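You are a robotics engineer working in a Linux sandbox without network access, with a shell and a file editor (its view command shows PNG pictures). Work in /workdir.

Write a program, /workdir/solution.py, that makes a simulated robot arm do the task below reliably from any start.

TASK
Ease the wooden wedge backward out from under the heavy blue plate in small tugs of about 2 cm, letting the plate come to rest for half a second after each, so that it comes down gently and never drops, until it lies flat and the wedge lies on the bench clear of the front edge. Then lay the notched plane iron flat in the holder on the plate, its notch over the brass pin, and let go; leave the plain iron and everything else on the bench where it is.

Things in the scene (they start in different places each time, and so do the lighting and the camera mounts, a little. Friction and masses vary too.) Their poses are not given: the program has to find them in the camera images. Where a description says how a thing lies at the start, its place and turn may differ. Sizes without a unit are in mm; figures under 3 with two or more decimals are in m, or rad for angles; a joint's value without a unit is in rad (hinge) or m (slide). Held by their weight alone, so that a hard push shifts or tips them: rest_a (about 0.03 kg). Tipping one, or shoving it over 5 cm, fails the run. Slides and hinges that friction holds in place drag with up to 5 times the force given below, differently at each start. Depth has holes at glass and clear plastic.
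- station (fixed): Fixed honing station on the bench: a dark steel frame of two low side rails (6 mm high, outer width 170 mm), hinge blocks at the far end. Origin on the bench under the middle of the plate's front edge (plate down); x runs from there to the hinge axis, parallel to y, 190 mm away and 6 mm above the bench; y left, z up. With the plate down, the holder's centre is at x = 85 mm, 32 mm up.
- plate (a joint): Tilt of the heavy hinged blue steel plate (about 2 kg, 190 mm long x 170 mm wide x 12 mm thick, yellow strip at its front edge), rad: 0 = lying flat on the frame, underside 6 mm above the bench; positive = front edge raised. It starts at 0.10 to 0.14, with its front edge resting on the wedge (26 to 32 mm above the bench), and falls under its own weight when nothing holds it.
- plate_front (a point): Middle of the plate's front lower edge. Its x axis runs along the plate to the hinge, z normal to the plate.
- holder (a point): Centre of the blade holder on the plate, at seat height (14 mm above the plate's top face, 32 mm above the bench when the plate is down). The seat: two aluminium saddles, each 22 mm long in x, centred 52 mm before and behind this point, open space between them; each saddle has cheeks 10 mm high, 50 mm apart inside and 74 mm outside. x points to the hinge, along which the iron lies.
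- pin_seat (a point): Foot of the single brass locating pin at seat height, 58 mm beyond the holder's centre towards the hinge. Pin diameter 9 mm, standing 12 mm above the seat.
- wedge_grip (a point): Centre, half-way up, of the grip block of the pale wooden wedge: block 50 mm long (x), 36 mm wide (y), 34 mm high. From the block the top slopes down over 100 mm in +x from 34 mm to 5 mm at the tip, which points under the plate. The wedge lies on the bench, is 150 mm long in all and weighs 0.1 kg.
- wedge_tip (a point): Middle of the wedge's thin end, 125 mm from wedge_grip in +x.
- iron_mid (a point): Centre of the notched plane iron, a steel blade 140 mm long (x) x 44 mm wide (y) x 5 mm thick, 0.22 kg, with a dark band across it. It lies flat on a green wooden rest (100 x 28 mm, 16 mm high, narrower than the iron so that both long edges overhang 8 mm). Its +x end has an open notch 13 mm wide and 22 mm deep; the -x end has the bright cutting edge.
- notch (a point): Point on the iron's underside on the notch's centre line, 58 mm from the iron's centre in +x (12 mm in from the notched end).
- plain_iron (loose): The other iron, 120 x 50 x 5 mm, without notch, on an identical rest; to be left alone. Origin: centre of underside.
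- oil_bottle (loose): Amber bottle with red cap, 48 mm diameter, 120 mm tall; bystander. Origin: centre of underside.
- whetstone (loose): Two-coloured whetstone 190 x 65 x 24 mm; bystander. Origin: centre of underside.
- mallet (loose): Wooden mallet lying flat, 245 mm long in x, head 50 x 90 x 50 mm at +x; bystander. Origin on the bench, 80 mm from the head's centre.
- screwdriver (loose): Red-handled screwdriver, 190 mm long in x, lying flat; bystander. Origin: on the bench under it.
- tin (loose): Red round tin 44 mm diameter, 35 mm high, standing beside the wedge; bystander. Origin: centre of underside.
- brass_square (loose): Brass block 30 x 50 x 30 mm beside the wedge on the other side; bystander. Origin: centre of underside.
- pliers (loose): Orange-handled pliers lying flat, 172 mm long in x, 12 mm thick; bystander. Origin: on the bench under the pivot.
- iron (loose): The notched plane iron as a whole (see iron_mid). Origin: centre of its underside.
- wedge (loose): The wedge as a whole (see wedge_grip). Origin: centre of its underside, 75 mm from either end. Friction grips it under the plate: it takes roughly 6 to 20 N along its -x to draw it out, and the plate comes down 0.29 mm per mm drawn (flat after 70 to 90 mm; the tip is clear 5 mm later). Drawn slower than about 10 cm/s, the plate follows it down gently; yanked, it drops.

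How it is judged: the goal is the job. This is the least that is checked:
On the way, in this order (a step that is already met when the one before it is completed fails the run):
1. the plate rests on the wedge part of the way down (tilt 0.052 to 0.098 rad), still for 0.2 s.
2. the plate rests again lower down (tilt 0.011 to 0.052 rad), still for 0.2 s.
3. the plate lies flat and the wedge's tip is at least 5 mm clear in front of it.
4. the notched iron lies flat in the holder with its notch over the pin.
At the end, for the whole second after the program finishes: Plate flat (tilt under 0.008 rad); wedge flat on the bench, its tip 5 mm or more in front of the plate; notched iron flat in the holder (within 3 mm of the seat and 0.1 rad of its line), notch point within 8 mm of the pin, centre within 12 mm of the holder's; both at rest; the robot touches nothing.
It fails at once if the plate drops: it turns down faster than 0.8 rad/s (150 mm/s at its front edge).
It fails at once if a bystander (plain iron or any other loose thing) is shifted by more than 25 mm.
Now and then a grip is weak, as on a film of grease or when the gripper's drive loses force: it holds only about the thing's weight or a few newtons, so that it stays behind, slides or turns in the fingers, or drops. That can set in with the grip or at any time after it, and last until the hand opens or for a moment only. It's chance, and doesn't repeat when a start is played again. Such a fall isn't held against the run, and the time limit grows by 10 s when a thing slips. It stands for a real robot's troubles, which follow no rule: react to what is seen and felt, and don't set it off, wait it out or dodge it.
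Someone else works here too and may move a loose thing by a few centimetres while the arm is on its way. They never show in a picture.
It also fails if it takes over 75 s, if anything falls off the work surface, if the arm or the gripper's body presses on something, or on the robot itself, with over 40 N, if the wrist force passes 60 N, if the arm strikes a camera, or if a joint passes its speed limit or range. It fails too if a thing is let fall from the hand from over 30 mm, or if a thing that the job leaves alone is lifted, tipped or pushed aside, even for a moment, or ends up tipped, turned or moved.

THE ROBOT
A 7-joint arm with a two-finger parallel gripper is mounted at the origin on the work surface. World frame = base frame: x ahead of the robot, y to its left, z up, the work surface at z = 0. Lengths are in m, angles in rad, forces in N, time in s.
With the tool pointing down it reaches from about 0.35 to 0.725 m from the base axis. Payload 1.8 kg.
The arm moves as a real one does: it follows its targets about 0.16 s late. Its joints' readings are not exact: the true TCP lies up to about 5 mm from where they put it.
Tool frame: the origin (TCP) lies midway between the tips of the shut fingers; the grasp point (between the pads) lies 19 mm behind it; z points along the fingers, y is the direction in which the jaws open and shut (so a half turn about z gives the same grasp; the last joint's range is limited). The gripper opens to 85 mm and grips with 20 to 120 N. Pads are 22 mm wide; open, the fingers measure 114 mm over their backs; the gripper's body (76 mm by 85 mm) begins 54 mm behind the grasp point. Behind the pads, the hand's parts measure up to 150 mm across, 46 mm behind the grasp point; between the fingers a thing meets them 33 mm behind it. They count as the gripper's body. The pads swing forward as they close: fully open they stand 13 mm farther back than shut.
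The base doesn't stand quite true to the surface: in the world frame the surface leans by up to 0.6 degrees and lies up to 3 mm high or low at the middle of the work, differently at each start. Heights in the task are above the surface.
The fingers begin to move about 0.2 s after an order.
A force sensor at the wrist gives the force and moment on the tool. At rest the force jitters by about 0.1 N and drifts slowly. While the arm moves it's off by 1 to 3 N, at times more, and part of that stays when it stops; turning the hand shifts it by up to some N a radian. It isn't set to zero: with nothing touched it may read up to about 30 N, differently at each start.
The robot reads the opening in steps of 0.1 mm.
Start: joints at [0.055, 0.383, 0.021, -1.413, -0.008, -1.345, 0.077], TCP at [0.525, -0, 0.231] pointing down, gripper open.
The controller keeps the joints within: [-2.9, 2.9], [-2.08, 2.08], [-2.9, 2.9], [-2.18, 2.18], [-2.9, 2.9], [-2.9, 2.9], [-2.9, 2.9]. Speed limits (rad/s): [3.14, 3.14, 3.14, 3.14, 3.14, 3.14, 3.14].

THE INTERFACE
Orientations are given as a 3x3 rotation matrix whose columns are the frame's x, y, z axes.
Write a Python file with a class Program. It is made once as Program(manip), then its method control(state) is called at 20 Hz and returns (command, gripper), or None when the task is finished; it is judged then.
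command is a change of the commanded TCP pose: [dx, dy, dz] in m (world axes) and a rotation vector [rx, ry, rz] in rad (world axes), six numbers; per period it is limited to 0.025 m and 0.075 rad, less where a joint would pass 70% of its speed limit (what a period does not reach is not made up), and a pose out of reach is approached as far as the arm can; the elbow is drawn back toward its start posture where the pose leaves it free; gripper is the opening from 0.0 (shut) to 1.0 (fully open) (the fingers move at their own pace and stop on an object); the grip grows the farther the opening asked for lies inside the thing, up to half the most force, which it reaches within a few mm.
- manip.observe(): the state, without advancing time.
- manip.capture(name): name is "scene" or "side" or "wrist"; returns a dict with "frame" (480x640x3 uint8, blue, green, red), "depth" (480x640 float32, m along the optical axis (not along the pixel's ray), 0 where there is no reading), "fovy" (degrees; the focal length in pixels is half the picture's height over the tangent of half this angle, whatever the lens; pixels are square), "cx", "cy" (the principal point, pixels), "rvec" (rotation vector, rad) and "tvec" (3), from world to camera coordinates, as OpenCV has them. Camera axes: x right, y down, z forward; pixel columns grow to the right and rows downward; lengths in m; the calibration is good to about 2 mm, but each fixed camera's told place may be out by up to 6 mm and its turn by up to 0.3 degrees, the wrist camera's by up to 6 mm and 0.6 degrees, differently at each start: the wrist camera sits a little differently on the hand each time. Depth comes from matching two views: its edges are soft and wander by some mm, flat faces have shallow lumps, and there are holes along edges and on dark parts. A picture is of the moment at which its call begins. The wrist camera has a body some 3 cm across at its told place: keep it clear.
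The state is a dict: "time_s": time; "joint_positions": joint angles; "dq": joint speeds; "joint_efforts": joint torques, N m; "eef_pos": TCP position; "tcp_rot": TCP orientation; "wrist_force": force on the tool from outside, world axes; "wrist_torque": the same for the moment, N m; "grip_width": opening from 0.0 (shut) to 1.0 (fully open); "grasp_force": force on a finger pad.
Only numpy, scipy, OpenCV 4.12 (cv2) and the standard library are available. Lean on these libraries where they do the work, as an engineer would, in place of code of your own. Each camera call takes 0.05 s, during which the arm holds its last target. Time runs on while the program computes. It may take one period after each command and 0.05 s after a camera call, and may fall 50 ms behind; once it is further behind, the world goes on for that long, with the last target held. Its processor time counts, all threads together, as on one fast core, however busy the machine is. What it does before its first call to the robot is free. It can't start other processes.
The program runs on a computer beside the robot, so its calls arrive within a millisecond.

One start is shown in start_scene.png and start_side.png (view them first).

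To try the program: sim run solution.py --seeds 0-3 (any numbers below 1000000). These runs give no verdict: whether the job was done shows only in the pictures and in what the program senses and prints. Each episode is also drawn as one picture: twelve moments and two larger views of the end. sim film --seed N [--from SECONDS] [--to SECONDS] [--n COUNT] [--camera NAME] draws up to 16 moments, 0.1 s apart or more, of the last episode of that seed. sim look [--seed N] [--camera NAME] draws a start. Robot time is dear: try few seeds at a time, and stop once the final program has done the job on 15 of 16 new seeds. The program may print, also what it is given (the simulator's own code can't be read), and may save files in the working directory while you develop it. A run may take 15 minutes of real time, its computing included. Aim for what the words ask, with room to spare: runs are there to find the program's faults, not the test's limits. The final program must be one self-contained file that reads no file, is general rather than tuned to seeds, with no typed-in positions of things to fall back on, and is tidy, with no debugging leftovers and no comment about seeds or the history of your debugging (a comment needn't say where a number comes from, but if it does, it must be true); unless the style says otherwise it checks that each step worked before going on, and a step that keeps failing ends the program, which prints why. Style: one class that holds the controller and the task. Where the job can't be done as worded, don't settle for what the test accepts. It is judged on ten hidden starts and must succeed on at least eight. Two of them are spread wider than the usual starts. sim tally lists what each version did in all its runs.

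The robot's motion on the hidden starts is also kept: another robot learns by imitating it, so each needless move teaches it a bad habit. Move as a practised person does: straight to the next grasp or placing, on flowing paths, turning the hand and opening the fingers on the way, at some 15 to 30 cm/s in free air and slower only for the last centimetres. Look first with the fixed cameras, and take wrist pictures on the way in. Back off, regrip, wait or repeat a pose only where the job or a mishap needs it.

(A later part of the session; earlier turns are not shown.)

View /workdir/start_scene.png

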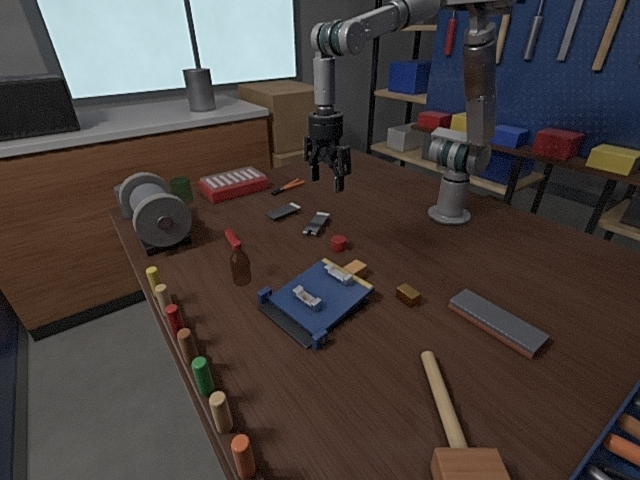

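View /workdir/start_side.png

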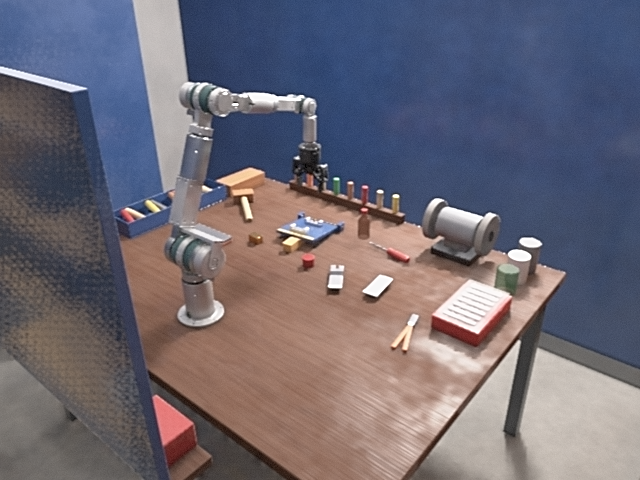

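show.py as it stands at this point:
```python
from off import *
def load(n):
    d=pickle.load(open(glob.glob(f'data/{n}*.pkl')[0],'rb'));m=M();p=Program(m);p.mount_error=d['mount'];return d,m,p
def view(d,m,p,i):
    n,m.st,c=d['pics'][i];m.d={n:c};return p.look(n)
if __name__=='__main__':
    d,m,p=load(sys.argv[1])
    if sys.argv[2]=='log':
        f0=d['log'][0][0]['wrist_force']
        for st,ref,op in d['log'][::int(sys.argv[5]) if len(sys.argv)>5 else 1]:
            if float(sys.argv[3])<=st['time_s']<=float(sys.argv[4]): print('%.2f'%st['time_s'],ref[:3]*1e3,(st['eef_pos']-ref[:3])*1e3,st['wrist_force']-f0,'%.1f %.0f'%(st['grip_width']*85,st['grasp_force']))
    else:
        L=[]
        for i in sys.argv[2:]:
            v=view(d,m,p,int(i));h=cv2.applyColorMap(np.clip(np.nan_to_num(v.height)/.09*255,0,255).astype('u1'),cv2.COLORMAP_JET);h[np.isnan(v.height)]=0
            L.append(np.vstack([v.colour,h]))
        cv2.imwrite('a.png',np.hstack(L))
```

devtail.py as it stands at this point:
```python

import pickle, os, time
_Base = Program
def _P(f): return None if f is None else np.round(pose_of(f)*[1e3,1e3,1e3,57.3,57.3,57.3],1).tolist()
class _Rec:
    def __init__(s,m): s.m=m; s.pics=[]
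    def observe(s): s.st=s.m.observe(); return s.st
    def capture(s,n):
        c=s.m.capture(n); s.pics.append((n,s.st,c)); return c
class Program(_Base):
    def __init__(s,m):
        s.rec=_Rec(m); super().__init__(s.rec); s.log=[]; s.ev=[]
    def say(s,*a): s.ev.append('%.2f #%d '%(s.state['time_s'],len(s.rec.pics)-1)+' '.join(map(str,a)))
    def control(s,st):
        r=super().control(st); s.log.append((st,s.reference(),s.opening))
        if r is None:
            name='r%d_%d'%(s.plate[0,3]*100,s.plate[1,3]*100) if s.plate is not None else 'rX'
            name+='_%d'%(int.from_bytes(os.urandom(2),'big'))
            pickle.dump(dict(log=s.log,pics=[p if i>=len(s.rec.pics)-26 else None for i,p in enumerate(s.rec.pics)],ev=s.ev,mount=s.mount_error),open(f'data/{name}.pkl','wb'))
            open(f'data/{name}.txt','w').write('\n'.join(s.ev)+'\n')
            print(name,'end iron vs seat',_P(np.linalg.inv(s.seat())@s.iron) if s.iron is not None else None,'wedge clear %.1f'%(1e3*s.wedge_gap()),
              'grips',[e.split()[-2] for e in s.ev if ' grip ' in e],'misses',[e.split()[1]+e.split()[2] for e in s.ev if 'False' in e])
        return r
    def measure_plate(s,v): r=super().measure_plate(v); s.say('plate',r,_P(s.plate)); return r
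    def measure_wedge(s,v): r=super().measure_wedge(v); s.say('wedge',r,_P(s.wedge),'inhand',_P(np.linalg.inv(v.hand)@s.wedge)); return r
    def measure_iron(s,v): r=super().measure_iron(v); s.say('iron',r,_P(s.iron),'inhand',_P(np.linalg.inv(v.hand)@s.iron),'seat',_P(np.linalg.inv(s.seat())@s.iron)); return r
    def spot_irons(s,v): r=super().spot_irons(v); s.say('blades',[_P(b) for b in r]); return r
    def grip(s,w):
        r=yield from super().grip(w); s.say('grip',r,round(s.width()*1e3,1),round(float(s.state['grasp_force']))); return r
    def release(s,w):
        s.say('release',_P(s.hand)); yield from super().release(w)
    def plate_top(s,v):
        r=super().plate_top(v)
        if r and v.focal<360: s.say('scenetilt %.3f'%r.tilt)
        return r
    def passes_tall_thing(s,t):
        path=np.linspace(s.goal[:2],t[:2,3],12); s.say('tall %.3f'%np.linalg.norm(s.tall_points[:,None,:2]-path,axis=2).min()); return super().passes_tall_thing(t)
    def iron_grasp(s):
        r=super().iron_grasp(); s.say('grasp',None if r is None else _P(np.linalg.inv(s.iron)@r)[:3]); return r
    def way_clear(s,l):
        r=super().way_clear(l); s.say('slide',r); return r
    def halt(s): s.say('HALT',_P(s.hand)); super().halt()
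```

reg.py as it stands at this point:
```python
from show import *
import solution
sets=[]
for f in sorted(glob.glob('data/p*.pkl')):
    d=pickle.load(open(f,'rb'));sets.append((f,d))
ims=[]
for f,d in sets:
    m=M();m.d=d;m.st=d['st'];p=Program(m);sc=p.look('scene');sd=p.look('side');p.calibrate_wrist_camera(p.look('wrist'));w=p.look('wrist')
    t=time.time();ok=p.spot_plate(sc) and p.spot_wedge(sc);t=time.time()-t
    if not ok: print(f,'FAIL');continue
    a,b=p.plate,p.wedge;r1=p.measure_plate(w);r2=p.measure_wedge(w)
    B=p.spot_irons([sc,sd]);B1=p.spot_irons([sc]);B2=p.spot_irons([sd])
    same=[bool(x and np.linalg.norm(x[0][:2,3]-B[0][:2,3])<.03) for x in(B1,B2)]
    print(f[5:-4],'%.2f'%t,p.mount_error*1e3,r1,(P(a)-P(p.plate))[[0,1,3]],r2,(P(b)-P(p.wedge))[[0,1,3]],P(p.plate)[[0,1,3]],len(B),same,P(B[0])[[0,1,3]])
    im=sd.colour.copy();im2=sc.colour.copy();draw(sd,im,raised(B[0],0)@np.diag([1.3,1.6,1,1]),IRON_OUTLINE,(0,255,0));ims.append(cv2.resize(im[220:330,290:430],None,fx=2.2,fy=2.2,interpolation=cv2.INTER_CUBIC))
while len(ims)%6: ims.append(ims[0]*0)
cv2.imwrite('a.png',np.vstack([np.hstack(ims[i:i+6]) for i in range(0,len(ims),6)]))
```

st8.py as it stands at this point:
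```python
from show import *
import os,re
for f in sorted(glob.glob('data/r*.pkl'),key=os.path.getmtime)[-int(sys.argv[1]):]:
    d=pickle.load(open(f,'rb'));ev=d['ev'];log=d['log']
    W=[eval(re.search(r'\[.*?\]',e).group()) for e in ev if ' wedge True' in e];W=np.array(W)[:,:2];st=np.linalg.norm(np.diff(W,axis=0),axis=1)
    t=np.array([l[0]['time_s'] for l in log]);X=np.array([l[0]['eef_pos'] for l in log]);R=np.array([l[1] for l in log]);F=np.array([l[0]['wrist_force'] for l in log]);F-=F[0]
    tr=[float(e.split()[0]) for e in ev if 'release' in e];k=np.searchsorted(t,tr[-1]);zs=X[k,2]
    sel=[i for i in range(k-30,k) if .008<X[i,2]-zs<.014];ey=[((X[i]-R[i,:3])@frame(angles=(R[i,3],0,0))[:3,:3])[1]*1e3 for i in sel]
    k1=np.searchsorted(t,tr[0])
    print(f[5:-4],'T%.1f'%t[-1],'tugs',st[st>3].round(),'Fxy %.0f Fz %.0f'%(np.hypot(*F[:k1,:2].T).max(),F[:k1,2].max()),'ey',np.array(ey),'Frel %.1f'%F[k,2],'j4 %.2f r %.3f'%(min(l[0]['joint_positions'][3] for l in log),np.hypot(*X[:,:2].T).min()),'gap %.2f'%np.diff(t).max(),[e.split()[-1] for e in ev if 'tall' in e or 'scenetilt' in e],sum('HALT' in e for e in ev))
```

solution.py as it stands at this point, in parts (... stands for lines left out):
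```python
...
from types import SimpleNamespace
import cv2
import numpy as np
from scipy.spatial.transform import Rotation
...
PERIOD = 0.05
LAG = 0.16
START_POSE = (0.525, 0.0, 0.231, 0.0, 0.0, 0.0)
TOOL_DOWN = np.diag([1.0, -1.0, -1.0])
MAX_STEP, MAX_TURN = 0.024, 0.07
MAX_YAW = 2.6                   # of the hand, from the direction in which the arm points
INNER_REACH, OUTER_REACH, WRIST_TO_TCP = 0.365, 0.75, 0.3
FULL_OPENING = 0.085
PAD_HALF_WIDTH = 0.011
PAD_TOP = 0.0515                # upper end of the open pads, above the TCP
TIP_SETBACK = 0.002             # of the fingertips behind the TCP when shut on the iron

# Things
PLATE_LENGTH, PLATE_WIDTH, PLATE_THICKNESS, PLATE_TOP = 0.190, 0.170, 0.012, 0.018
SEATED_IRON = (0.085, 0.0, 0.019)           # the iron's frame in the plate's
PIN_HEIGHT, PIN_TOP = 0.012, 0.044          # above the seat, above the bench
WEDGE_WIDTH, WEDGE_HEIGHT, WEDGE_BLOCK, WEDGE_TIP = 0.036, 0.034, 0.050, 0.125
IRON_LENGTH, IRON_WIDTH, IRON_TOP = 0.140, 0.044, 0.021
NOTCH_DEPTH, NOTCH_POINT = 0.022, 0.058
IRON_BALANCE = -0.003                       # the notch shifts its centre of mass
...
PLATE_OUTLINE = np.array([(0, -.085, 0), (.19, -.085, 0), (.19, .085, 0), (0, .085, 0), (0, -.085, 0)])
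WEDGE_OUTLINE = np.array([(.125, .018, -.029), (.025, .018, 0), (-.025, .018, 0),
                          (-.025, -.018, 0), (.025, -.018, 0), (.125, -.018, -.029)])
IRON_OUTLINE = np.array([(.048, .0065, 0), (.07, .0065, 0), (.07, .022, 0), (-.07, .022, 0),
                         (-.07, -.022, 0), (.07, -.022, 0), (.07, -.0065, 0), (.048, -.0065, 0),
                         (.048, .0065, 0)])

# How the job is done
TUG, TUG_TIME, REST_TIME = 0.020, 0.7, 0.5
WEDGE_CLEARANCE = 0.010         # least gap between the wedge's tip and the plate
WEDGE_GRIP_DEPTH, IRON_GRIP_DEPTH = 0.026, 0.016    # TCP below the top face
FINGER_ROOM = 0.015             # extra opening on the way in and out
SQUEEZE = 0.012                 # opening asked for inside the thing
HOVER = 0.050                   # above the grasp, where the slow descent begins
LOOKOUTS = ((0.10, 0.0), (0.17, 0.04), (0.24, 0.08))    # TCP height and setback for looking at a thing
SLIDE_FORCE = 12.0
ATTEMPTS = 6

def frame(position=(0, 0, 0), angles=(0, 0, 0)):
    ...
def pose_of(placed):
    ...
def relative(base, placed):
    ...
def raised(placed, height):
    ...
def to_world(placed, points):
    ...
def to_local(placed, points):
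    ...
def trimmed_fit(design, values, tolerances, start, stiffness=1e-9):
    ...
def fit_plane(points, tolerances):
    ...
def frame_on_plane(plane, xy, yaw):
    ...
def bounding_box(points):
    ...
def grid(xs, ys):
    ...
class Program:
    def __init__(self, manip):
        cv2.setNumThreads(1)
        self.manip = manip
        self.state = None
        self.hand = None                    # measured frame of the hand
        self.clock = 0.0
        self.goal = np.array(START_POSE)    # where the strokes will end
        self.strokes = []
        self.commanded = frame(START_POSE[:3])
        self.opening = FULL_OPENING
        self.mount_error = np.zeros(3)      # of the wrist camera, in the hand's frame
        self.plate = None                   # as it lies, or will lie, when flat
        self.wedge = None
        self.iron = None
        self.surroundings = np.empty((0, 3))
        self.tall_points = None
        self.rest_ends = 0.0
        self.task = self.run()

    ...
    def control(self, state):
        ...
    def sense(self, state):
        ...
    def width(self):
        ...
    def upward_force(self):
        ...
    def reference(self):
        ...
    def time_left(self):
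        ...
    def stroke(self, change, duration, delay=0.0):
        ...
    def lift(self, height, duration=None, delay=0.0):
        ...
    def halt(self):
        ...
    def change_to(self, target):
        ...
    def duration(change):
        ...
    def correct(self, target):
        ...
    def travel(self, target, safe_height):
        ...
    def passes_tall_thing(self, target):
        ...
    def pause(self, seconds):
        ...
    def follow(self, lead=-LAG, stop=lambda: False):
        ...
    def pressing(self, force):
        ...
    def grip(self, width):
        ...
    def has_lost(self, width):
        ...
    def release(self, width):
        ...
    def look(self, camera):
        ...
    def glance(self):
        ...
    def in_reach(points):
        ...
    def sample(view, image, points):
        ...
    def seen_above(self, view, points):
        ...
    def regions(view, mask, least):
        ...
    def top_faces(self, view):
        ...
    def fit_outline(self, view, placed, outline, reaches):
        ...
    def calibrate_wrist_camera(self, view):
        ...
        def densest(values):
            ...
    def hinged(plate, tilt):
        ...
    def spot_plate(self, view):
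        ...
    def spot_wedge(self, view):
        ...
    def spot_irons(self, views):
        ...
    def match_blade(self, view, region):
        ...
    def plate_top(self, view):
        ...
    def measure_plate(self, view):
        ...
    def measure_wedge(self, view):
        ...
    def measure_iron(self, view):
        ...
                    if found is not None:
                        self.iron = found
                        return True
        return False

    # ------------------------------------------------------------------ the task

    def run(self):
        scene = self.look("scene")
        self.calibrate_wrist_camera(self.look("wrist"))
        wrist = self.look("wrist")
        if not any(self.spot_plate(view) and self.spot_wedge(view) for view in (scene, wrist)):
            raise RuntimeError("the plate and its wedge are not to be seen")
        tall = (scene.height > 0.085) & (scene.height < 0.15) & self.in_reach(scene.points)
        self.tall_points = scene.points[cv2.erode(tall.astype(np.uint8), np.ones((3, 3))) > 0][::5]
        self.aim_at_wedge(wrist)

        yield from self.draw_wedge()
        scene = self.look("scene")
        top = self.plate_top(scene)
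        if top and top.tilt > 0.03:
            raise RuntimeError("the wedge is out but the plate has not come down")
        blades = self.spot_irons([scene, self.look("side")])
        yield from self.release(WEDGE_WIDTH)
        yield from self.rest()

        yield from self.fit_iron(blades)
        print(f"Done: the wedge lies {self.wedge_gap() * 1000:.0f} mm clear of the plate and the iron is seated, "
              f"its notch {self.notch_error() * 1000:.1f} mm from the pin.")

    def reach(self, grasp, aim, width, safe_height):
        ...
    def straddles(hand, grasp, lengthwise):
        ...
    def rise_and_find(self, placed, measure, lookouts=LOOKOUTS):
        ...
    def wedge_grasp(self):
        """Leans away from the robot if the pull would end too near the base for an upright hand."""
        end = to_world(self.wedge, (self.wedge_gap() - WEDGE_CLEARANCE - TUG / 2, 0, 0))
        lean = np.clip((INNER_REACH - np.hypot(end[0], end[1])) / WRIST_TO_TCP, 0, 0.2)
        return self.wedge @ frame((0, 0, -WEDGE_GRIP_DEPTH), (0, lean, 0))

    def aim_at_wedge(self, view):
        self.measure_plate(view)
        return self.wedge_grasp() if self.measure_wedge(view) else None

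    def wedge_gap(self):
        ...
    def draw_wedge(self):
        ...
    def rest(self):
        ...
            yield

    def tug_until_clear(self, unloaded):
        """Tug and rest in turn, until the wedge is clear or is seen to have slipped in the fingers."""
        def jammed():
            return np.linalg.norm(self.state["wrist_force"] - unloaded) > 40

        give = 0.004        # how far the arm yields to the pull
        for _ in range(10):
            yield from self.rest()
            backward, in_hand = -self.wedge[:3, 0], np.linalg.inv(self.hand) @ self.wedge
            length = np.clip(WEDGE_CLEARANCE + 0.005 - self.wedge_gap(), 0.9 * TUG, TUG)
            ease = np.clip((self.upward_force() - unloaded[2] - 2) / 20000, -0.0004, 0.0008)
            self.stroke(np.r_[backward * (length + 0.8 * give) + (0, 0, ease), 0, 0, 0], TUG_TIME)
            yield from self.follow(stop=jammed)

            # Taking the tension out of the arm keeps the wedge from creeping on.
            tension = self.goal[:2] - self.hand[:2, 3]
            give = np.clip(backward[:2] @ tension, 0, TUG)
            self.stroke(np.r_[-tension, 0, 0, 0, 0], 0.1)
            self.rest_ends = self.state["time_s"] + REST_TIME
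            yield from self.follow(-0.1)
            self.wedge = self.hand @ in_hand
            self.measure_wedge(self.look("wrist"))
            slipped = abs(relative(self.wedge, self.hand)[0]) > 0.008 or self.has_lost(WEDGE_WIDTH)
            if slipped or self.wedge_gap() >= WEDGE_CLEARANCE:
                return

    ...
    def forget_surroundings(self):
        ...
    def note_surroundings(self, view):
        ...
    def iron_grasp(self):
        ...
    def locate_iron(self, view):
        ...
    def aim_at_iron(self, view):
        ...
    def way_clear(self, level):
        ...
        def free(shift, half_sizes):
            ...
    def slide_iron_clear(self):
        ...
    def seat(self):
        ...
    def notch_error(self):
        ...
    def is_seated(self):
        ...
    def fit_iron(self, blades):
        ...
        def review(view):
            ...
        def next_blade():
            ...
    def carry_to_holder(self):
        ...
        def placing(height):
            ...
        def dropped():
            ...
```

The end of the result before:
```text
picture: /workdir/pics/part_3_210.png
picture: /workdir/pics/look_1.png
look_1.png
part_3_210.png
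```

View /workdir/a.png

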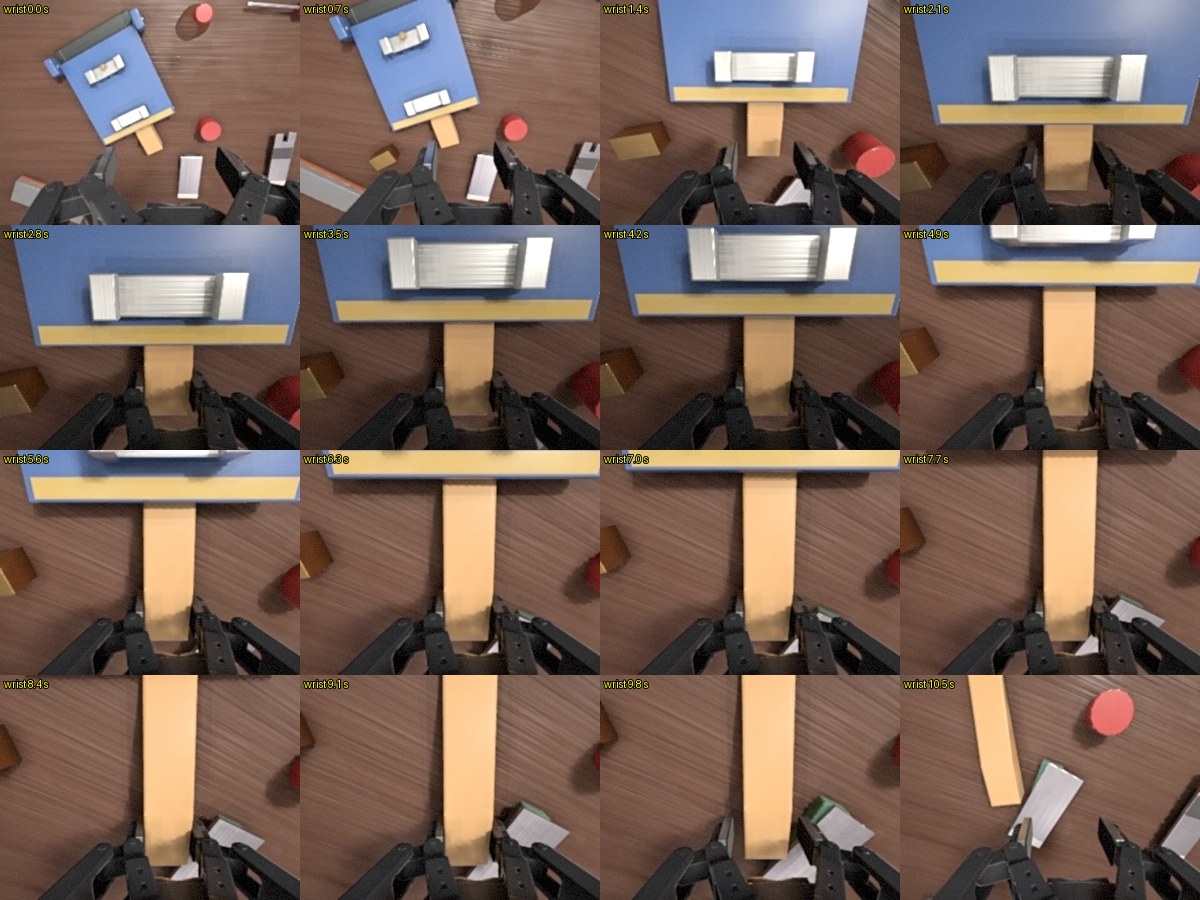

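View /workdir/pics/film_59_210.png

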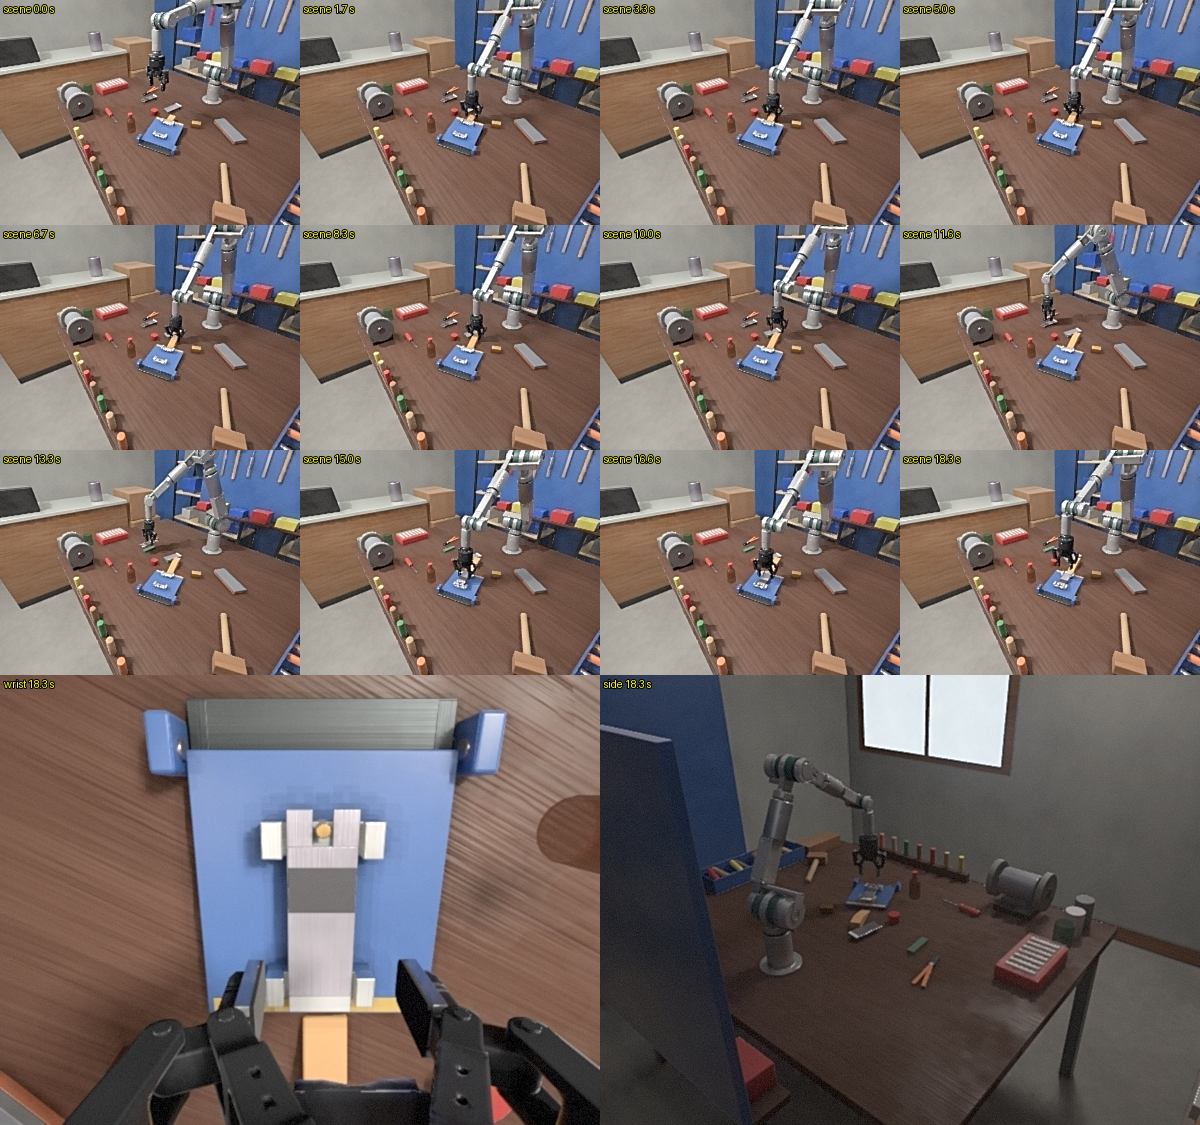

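```bash
cd /workdir; cp solution.py sol_v16.py; python3 - <<'E'
s=open('solution.py').read()
def rep(a,b):
    global s
    assert s.count(a)==1,a
    s=s.replace(a,b)
rep("WEDGE_GRIP_DEPTH, IRON_GRIP_DEPTH = 0.026, 0.016    # TCP below the top face\n",
"""WEDGE_GRIP_DEPTHS = (0.026, 0.009)  # TCP below the top face; the shallow grip passes over low things
IRON_GRIP_DEPTH = 0.016
PULL_MARGIN = 0.008             # kept between the drawn wedge, or the fingers, and other things
""")
rep("""        self.iron = None
""","""        self.obstacles = np.empty((0, 3))   # x, y and height of what stands round the wedge
        self.wedge_grip_depth = WEDGE_GRIP_DEPTHS[0]
        self.iron = None
""")
rep("""        if not any(self.spot_plate(view) and self.spot_wedge(view) for view in (scene, wrist)):
            raise RuntimeError("the plate and its wedge are not to be seen")
""","""        for view in (scene, wrist):
            if self.spot_plate(view) and self.spot_wedge(view):
                break
        else:
            raise RuntimeError("the plate and its wedge are not to be seen")
        self.note_obstacles(view)
        rough = self.plate[:2, 3].copy()
        self.measure_plate(wrist)
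        self.obstacles[:, :2] += self.plate[:2, 3] - rough
        self.aim_at_wedge(wrist)
        self.wedge_grip_depth, _ = self.plan_pull(WEDGE_GRIP_DEPTHS)
""")
rep("""[::5]
        self.aim_at_wedge(wrist)

        yield from self.draw_wedge()
""","""[::5]

        yield from self.draw_wedge()
""")
rep("""    def run(self):
        scene""","""    def survey(self):
        \"\"\"First look round, before the arm moves.\"\"\"
        scene""")
rep("""[::5]

        yield from self.draw_wedge()
""","""[::5]

    def run(self):
        self.survey()
        yield from self.draw_wedge()
""")
rep("(0, 0, -WEDGE_GRIP_DEPTH)","(0, 0, -self.wedge_grip_depth)")
rep("""        return self.wedge_grasp() if self.measure_wedge(view) else None
""","""        if not self.measure_wedge(view):
            return None
        self.note_obstacles(view)
        return self.wedge_grasp()

    def note_obstacles(self, view):
        \"\"\"Remember what stands near the wedge's way out, leaving out the wedge, the plate and the hand.\"\"\"
        if view.hand[2, 3] < 0.06:
            return
        step = 3 if np.nanmedian(view.depth[::20, ::20]) < 0.5 else 1
        points, height = view.points[::step, ::step], view.height[::step, ::step]
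        x, y, _ = np.moveaxis(to_local(self.wedge, points), -1, 0)
        standing = height > 0.007
        known = (x > -WEDGE_BLOCK / 2 - 0.008) & (np.abs(y) < WEDGE_WIDTH / 2 + 0.008)
        known |= to_local(self.plate, points)[..., 0] > -0.01
        known = standing & known | ~(points[..., 2] < min(view.hand[2, 3], 0.15))
        others = standing & (cv2.dilate(known.astype(np.uint8), np.ones((5, 5))) == 0)
        others = (cv2.erode(others.astype(np.uint8), np.ones((2, 2))) > 0) & (x > -0.2) & (np.abs(y) < 0.12)
        self.obstacles = np.vstack([self.obstacles, np.c_[points[others][:, :2], height[others]]])

    def drawn(self, distance, swing):
        \"\"\"The wedge drawn back by a distance, its tail swung aside about its tip.\"\"\"
        return self.wedge @ frame((WEDGE_TIP - distance, 0, 0), (swing, 0, 0)) @ frame((-WEDGE_TIP, 0, 0))

    def plan_pull(self, grip_depths):
        \"\"\"The grip depth and the swing per metre drawn: the straightest pull that brushes nothing.\"\"\"
        distance = WEDGE_CLEARANCE + TUG - self.wedge_gap()
        footing = self.obstacles * (1, 1, 0)
        options = sorted(((depth, swing) for depth in grip_depths for swing in np.linspace(-0.4, 0.4, 17)),
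                         key=lambda option: abs(option[1]) - 10 * option[0])
        brushed = []
        for depth, swing in options:
            tall = self.obstacles[:, 2] > WEDGE_HEIGHT - depth - 0.001
            hit = np.zeros(len(tall), bool)
            for share in np.linspace(0.2, 1, 7):
                x, y, _ = np.abs(to_local(self.drawn(share * distance, share * swing), footing)).T - PULL_MARGIN
                hit |= (x < WEDGE_BLOCK / 2) & (y < WEDGE_WIDTH / 2)
                hit |= tall & (x < PAD_HALF_WIDTH) & (y < (WEDGE_WIDTH + FINGER_ROOM) / 2 + FINGER_THICKNESS)
            brushed.append(hit.sum())
            if brushed[-1] < 4:
                break
        depth, swing = options[np.argmin(brushed)]
        return depth, swing / distance
""")
rep("PAD_HALF_WIDTH = 0.011\n","PAD_HALF_WIDTH, FINGER_THICKNESS = 0.011, 0.0145\n")
rep("""        give = 0.004        # how far the arm yields to the pull
""","""        _, curvature = self.plan_pull([self.wedge_grip_depth])
        give = 0.004        # how far the arm yields to the pull
""")
rep("""            self.stroke(np.r_[backward * (length + 0.8 * give) + (0, 0, ease), 0, 0, 0], TUG_TIME)
""","""            pull = self.drawn(length + 0.8 * give, curvature * length)[:3, 3] - self.wedge[:3, 3]
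            self.stroke(np.r_[pull + (0, 0, ease), curvature * length, 0, 0], TUG_TIME)
""")
open('solution.py','w').write(s)
d=open('devtail.py').read()
d=d.replace("    def halt(s)","""    def plan_pull(s,g):
        r=super().plan_pull(g); s.say('plan',r,len(s.obstacles)); print('plan',r,len(s.obstacles)); return r
    def halt(s)""")
open('devtail.py','w').write(d)
E
cat > reg3.py <<'E'
from show import *
ims=[]
for f in sorted(glob.glob('data/p*.pkl'))+sorted(glob.glob('data/r*.pkl')):
    d=pickle.load(open(f,'rb'));m=M();p=Program(m);later=[]
    if 'pics' in d:
        if d['pics'][0] is None: continue
        m.st=d['pics'][0][1];m.d={'scene':d['pics'][0][2],'wrist':d['pics'][1][2]};later=range(3,7)
    else: m.d=d;m.st=d['st']
    t=time.time();p.survey();t=time.time()-t;a=p.plan_pull(WEDGE_GRIP_DEPTHS);tt=[]
    for i in later: t0=time.time();p.aim_at_wedge(view(d,m,p,i));tt.append(round(time.time()-t0,3))
    b=p.plan_pull([p.wedge_grip_depth]);print(f,'%.2f'%t,a,b,len(p.obstacles),tt)
    im=np.full((240,260,3),255,'u1');q=to_local(p.wedge,p.obstacles)*1e3;im[(30-q[:,0]).astype(int).clip(0,239),(130-q[:,1]).astype(int).clip(0,259)]=0
    D=.03-p.wedge_gap()
    for w in(p.wedge,p.drawn(D,D*b[1])):
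        for o in(WEDGE_OUTLINE,grid((-.011,.011),(-.04,.04))[[0,1,3,2,0]]):
            q=to_local(p.wedge,to_world(w,o))*1e3;cv2.polylines(im,[np.c_[130-q[:,1],30-q[:,0]].astype('i4')],False,(0,0,255))
    im[0]=im[:,0]=128;ims.append(im)
while len(ims)%7: ims.append(ims[0]*0)
cv2.imwrite('a.png',np.vstack([np.hstack(ims[i:i+7]) for i in range(0,len(ims),7)]))
E
cat solution.py devtail.py > dev.py; sim run dev.py --seeds 210; sim tally | tail -1; python3 st8.py 1; grep wedge $(ls -t data/r*.txt|head -1); python3 reg3.py
```

View /workdir/a.png

```text
seed 210: ran (18.56 s, 0.06 s of it while the program computed)
  peaks (forces smoothed over 0.04 s; joint_speed as a share of its limit): {'wrist_N': 12.54, 'joint_speed': 0.29}
  printed:
    plan (0.026, np.float64(-2.1569231509610325)) 863
    plan (0.026, np.float64(-2.1789088119204227)) 1963
    Done: the wedge lies 10 mm clear of the plate and the iron is seated, its notch 0.1 mm from the pin.
    r45_4_51592 end iron vs seat [-0.0, -0.1, 0.1, 0.0, -0.1, -0.0] wedge clear 10.1 grips ['34.7', '41.9'] misses ['#14iron']
seed 210 drawn, picture: /workdir/pics/film_60_210.png
1 run
The program as it stands hasn't run.
r45_4_51592 T17.2 tugs [20. 20. 20. 20. 23.] Fxy 4 Fz 12 ey [-1.  -1.3 -1.7] Frel 2.1 j4 -2.17 r 0.319 gap 0.26 ['0.140', '0.001', '0.322', '0.166', '0.176'] 0
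0.10 #2 wedge True [425.2, 17.5, 30.4, 27.1, 0.1, -0.2] inhand [-98.1, 13.8, -199.6, 26.9, 0.1, -0.7]
0.66 #3 wedge True [424.6, 17.0, 30.5, 27.2, 0.1, -0.2] inhand [-80.3, 21.1, -179.6, 22.8, -0.8, -0.6]
1.06 #4 wedge True [424.0, 18.0, 30.9, 27.2, 0.1, -0.1] inhand [-13.6, 13.4, -95.2, 6.2, -4.5, -0.4]
1.46 #5 wedge True [423.8, 17.9, 31.1, 27.1, 0.1, -0.0] inhand [0.1, -1.6, -25.3, -0.3, -6.0, 0.1]
1.91 #6 wedge True [423.4, 17.8, 31.2, 26.9, 0.1, -0.0] inhand [-1.5, 2.0, 14.9, -0.1, -6.5, 0.1]
3.61 #7 wedge True [403.6, 13.5, 31.3, 24.6, 0.1, -0.0] inhand [-3.2, -0.0, 25.2, 0.0, -6.3, 0.2]
5.01 #8 wedge True [383.9, 10.1, 31.4, 22.6, 0.1, -0.1] inhand [-3.2, -0.0, 25.2, 0.1, -6.3, 0.1]
6.41 #9 wedge True [363.8, 7.4, 31.6, 20.0, 0.1, -0.1] inhand [-3.3, 0.0, 25.2, -0.0, -6.3, 0.1]
7.81 #10 wedge True [344.0, 5.3, 31.7, 17.3, 0.1, -0.1] inhand [-3.2, 0.0, 25.2, 0.1, -6.3, 0.1]
9.16 #11 wedge True [321.5, 4.6, 31.9, 14.6, 0.1, -0.2] inhand [-3.4, -0.0, 25.1, 0.2, -6.4, -0.2]
data/p0.pkl 0.27 (0.026, np.float64(0.0)) (0.026, np.float64(0.0)) 144 []
data/p1.pkl 0.15 (0.026, np.float64(0.0)) (0.026, np.float64(0.0)) 171 []
data/p1108770.pkl 0.16 (0.026, np.float64(0.0)) (0.026, np.float64(0.0)) 271 []
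data/p11116764.pkl 0.20 (0.026, np.float64(0.0)) (0.026, np.float64(0.0)) 808 []
data/p12123957.pkl 0.20 (0.026, np.float64(0.0)) (0.026, np.float64(0.0)) 352 []
data/p12303772.pkl 0.19 (0.026, np.float64(0.0)) (0.026, np.float64(0.0)) 271 []
data/p14018574.pkl 0.17 (0.026, np.float64(0.0)) (0.026, np.float64(0.0)) 244 []
data/p1498498.pkl 0.17 (0.026, np.float64(0.0)) (0.026, np.float64(0.0)) 363 []
data/p15243899.pkl 0.19 (0.026, np.float64(0.0)) (0.026, np.float64(0.0)) 482 []
data/p15662719.pkl 0.17 (0.026, np.float64(0.0)) (0.026, np.float64(0.0)) 172 []
data/p16217871.pkl 0.21 (0.026, np.float64(0.0)) (0.026, np.float64(0.0)) 121 []
data/p1707251.pkl 0.18 (0.026, np.float64(0.0)) (0.026, np.float64(0.0)) 307 []
data/p2.pkl 0.16 (0.026, np.float64(0.0)) (0.026, np.float64(0.0)) 284 []
data/p3.pkl 0.16 (0.026, np.float64(0.0)) (0.026, np.float64(0.0)) 220 []
data/p3320894.pkl 0.15 (0.026, np.float64(0.0)) (0.026, np.float64(0.0)) 145 []
data/p3416790.pkl 0.20 (0.026, np.float64(0.0)) (0.026, np.float64(0.0)) 323 []
data/p3470534.pkl 0.19 (0.026, np.float64(0.0)) (0.026, np.float64(0.0)) 106 []
data/p4.pkl 0.20 (0.026, np.float64(0.0)) (0.026, np.float64(0.0)) 172 []
data/p5.pkl 0.18 (0.026, np.float64(0.0)) (0.026, np.float64(0.0)) 216 []
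data/p8015871.pkl 0.20 (0.026, np.float64(0.0)) (0.026, np.float64(0.0)) 251 []
data/p8493746.pkl 0.18 (0.026, np.float64(0.0)) (0.026, np.float64(0.0)) 257 []
data/p9135786.pkl 0.19 (0.026, np.float64(0.0)) (0.026, np.float64(0.0)) 400 []
data/r45_13_17004.pkl 0.19 (0.026, np.float64(0.0)) (0.026, np.float64(0.0)) 229 [0.042, 0.04, 0.037, 0.035]
data/r45_4_51592.pkl 0.19 (0.026, np.float64(-2.1601043766863386)) (0.026, np.float64(-2.178682696282119)) 1973 [0.038, 0.038, 0.032, 0.032]
data/r46_2_33172.pkl 0.15 (0.026, np.float64(0.0)) (0.026, np.float64(0.0)) 373 [0.034, 0.035, 0.028, 0.029]
data/r47_21_26641.pkl 0.17 (0.026, np.float64(0.0)) (0.026, np.float64(0.0)) 407 [0.036, 0.039, 0.032, 0.029]
data/r47_21_46569.pkl 0.15 (0.026, np.float64(0.0)) (0.026, np.float64(0.0)) 407 [0.028, 0.03, 0.036, 0.036]
data/r47_3_25875.pkl 0.17 (0.026, np.float64(0.0)) (0.026, np.float64(0.0)) 626 [0.04, 0.03, 0.025, 0.028]
data/r47_3_50788.pkl 0.15 (0.026, np.float64(0.0)) (0.026, np.float64(0.0)) 602 [0.038, 0.034, 0.031, 0.032]
data/r49_12_54546.pkl 0.17 (0.026, np.float64(0.0)) (0.026, np.float64(0.0)) 430 [0.033, 0.036, 0.032, 0.036]
data/r50_13_33176.pkl 0.20 (0.026, np.float64(0.0)) (0.026, np.float64(0.0)) 755 [0.036, 0.038, 0.033, 0.038]
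data/r50_26_59051.pkl 0.18 (0.026, np.float64(1.3996902481269442)) (0.026, np.float64(1.863702623089291)) 2317 [0.035, 0.035, 0.034, 0.03]
data/r53_5_13438.pkl 0.18 (0.026, np.float64(0.0)) (0.026, np.float64(0.0)) 1190 [0.035, 0.037, 0.035, 0.031]
data/r54_12_40428.pkl 0.16 (0.026, np.float64(0.0)) (0.026, np.float64(0.0)) 747 [0.035, 0.045, 0.039, 0.038]
data/r54_3_62434.pkl 0.19 (0.026, np.float64(0.0)) (0.026, np.float64(0.0)) 812 [0.039, 0.04, 0.041, 0.035]
data/r55_13_34316.pkl 0.17 (0.026, np.float64(0.0)) (0.026, np.float64(0.0)) 516 [0.041, 0.036, 0.032, 0.036]
```

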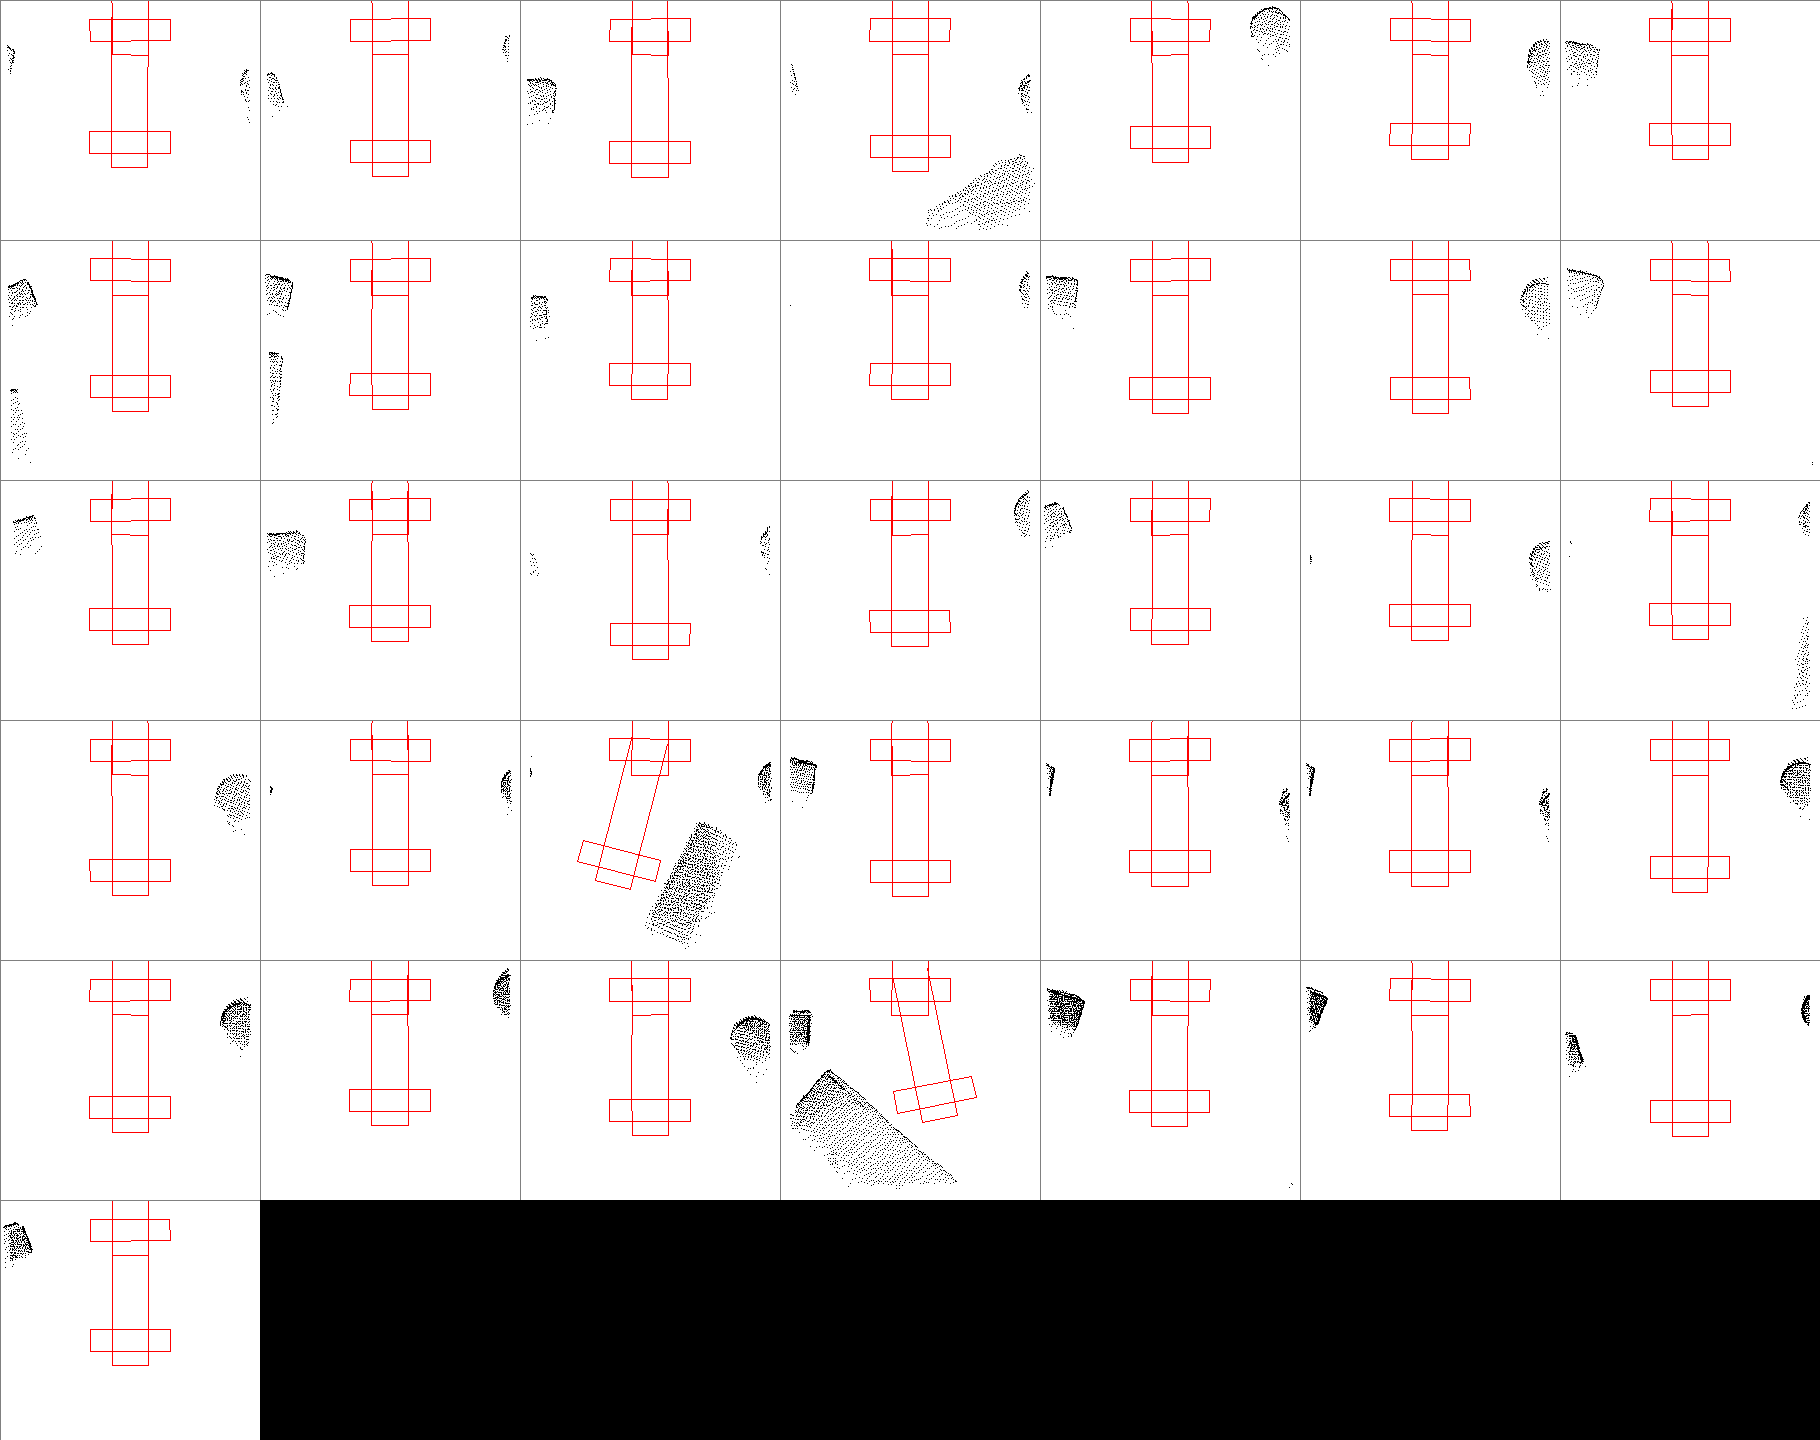

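```bash
cd /workdir; (sed 's/^WEDGE_GRIP_DEPTHS = (0.026, 0.009)/WEDGE_GRIP_DEPTHS = (0.009,)/' solution.py; cat devtail.py) > i1.py; sim run i1.py --seeds 210;  python3 st8.py 1; grep wedge $(ls -t data/r*.txt|head -1) | tail -6; sim tally | tail -4; awk 'length>120{print FNR}' solution.py
```

```text
seed 210: ran (18.35 s, 0.05 s of it while the program computed)
  peaks (forces smoothed over 0.04 s; joint_speed as a share of its limit): {'wrist_N': 11.34, 'joint_speed': 0.27}
  printed:
    plan (0.009, np.float64(-0.8637388144718078)) 874
    plan (0.009, np.float64(-0.8698966815651415)) 2502
    Done: the wedge lies 10 mm clear of the plate and the iron is seated, its notch 0.4 mm from the pin.
    r45_4_9666 end iron vs seat [-0.2, 0.2, 0.1, 0.1, -0.1, 0.0] wedge clear 9.9 grips ['33.9', '41.9'] misses ['#14iron']
seed 210 drawn, picture: /workdir/pics/film_61_210.png
1 run
r45_4_9666 T17.0 tugs [19. 19. 20. 20. 20.] Fxy 4 Fz 11 ey [-1.9 -2.4 -2.5] Frel 2.1 j4 -2.15 r 0.328 gap 0.25 ['0.140', '-0.002', '0.319', '0.167', '0.177'] 1
1.85 #6 wedge True [423.5, 17.7, 31.1, 26.9, 0.1, -0.0] inhand [0.2, 1.3, -2.0, -0.1, -6.5, 0.1]
3.55 #7 wedge True [405.3, 11.4, 31.3, 26.0, 0.1, -0.0] inhand [-1.1, 0.1, 8.3, -0.1, -6.3, 0.2]
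4.95 #8 wedge True [386.9, 5.1, 31.4, 25.4, 0.1, -0.0] inhand [-1.1, 0.1, 8.2, -0.1, -6.3, 0.2]
6.35 #9 wedge True [368.3, -1.2, 31.6, 24.5, 0.1, -0.0] inhand [-1.1, 0.0, 8.2, 0.1, -6.4, 0.2]
7.75 #10 wedge True [349.7, -7.1, 31.7, 23.4, 0.1, -0.1] inhand [-1.1, 0.1, 8.2, -0.0, -6.4, 0.1]
9.10 #11 wedge True [330.6, -13.1, 31.9, 22.5, 0.1, -0.1] inhand [-1.1, 0.0, 8.3, 0.1, -6.4, 0.1]
version 16, solution.py: 16 runs, on seeds 200-215; peak wrist force 13 N, highest fall 0 mm, largest shift of a thing to be left alone 17 mm
version 17, dev.py: 1 runs, on seeds 210; peak wrist force 12 N, highest fall 0 mm, largest shift of a thing to be left alone 0 mm
version 18, i1.py: 1 runs, on seeds 210; peak wrist force 11 N, highest fall 0 mm, largest shift of a thing to be left alone 0 mm
The program as it stands hasn't run.
```

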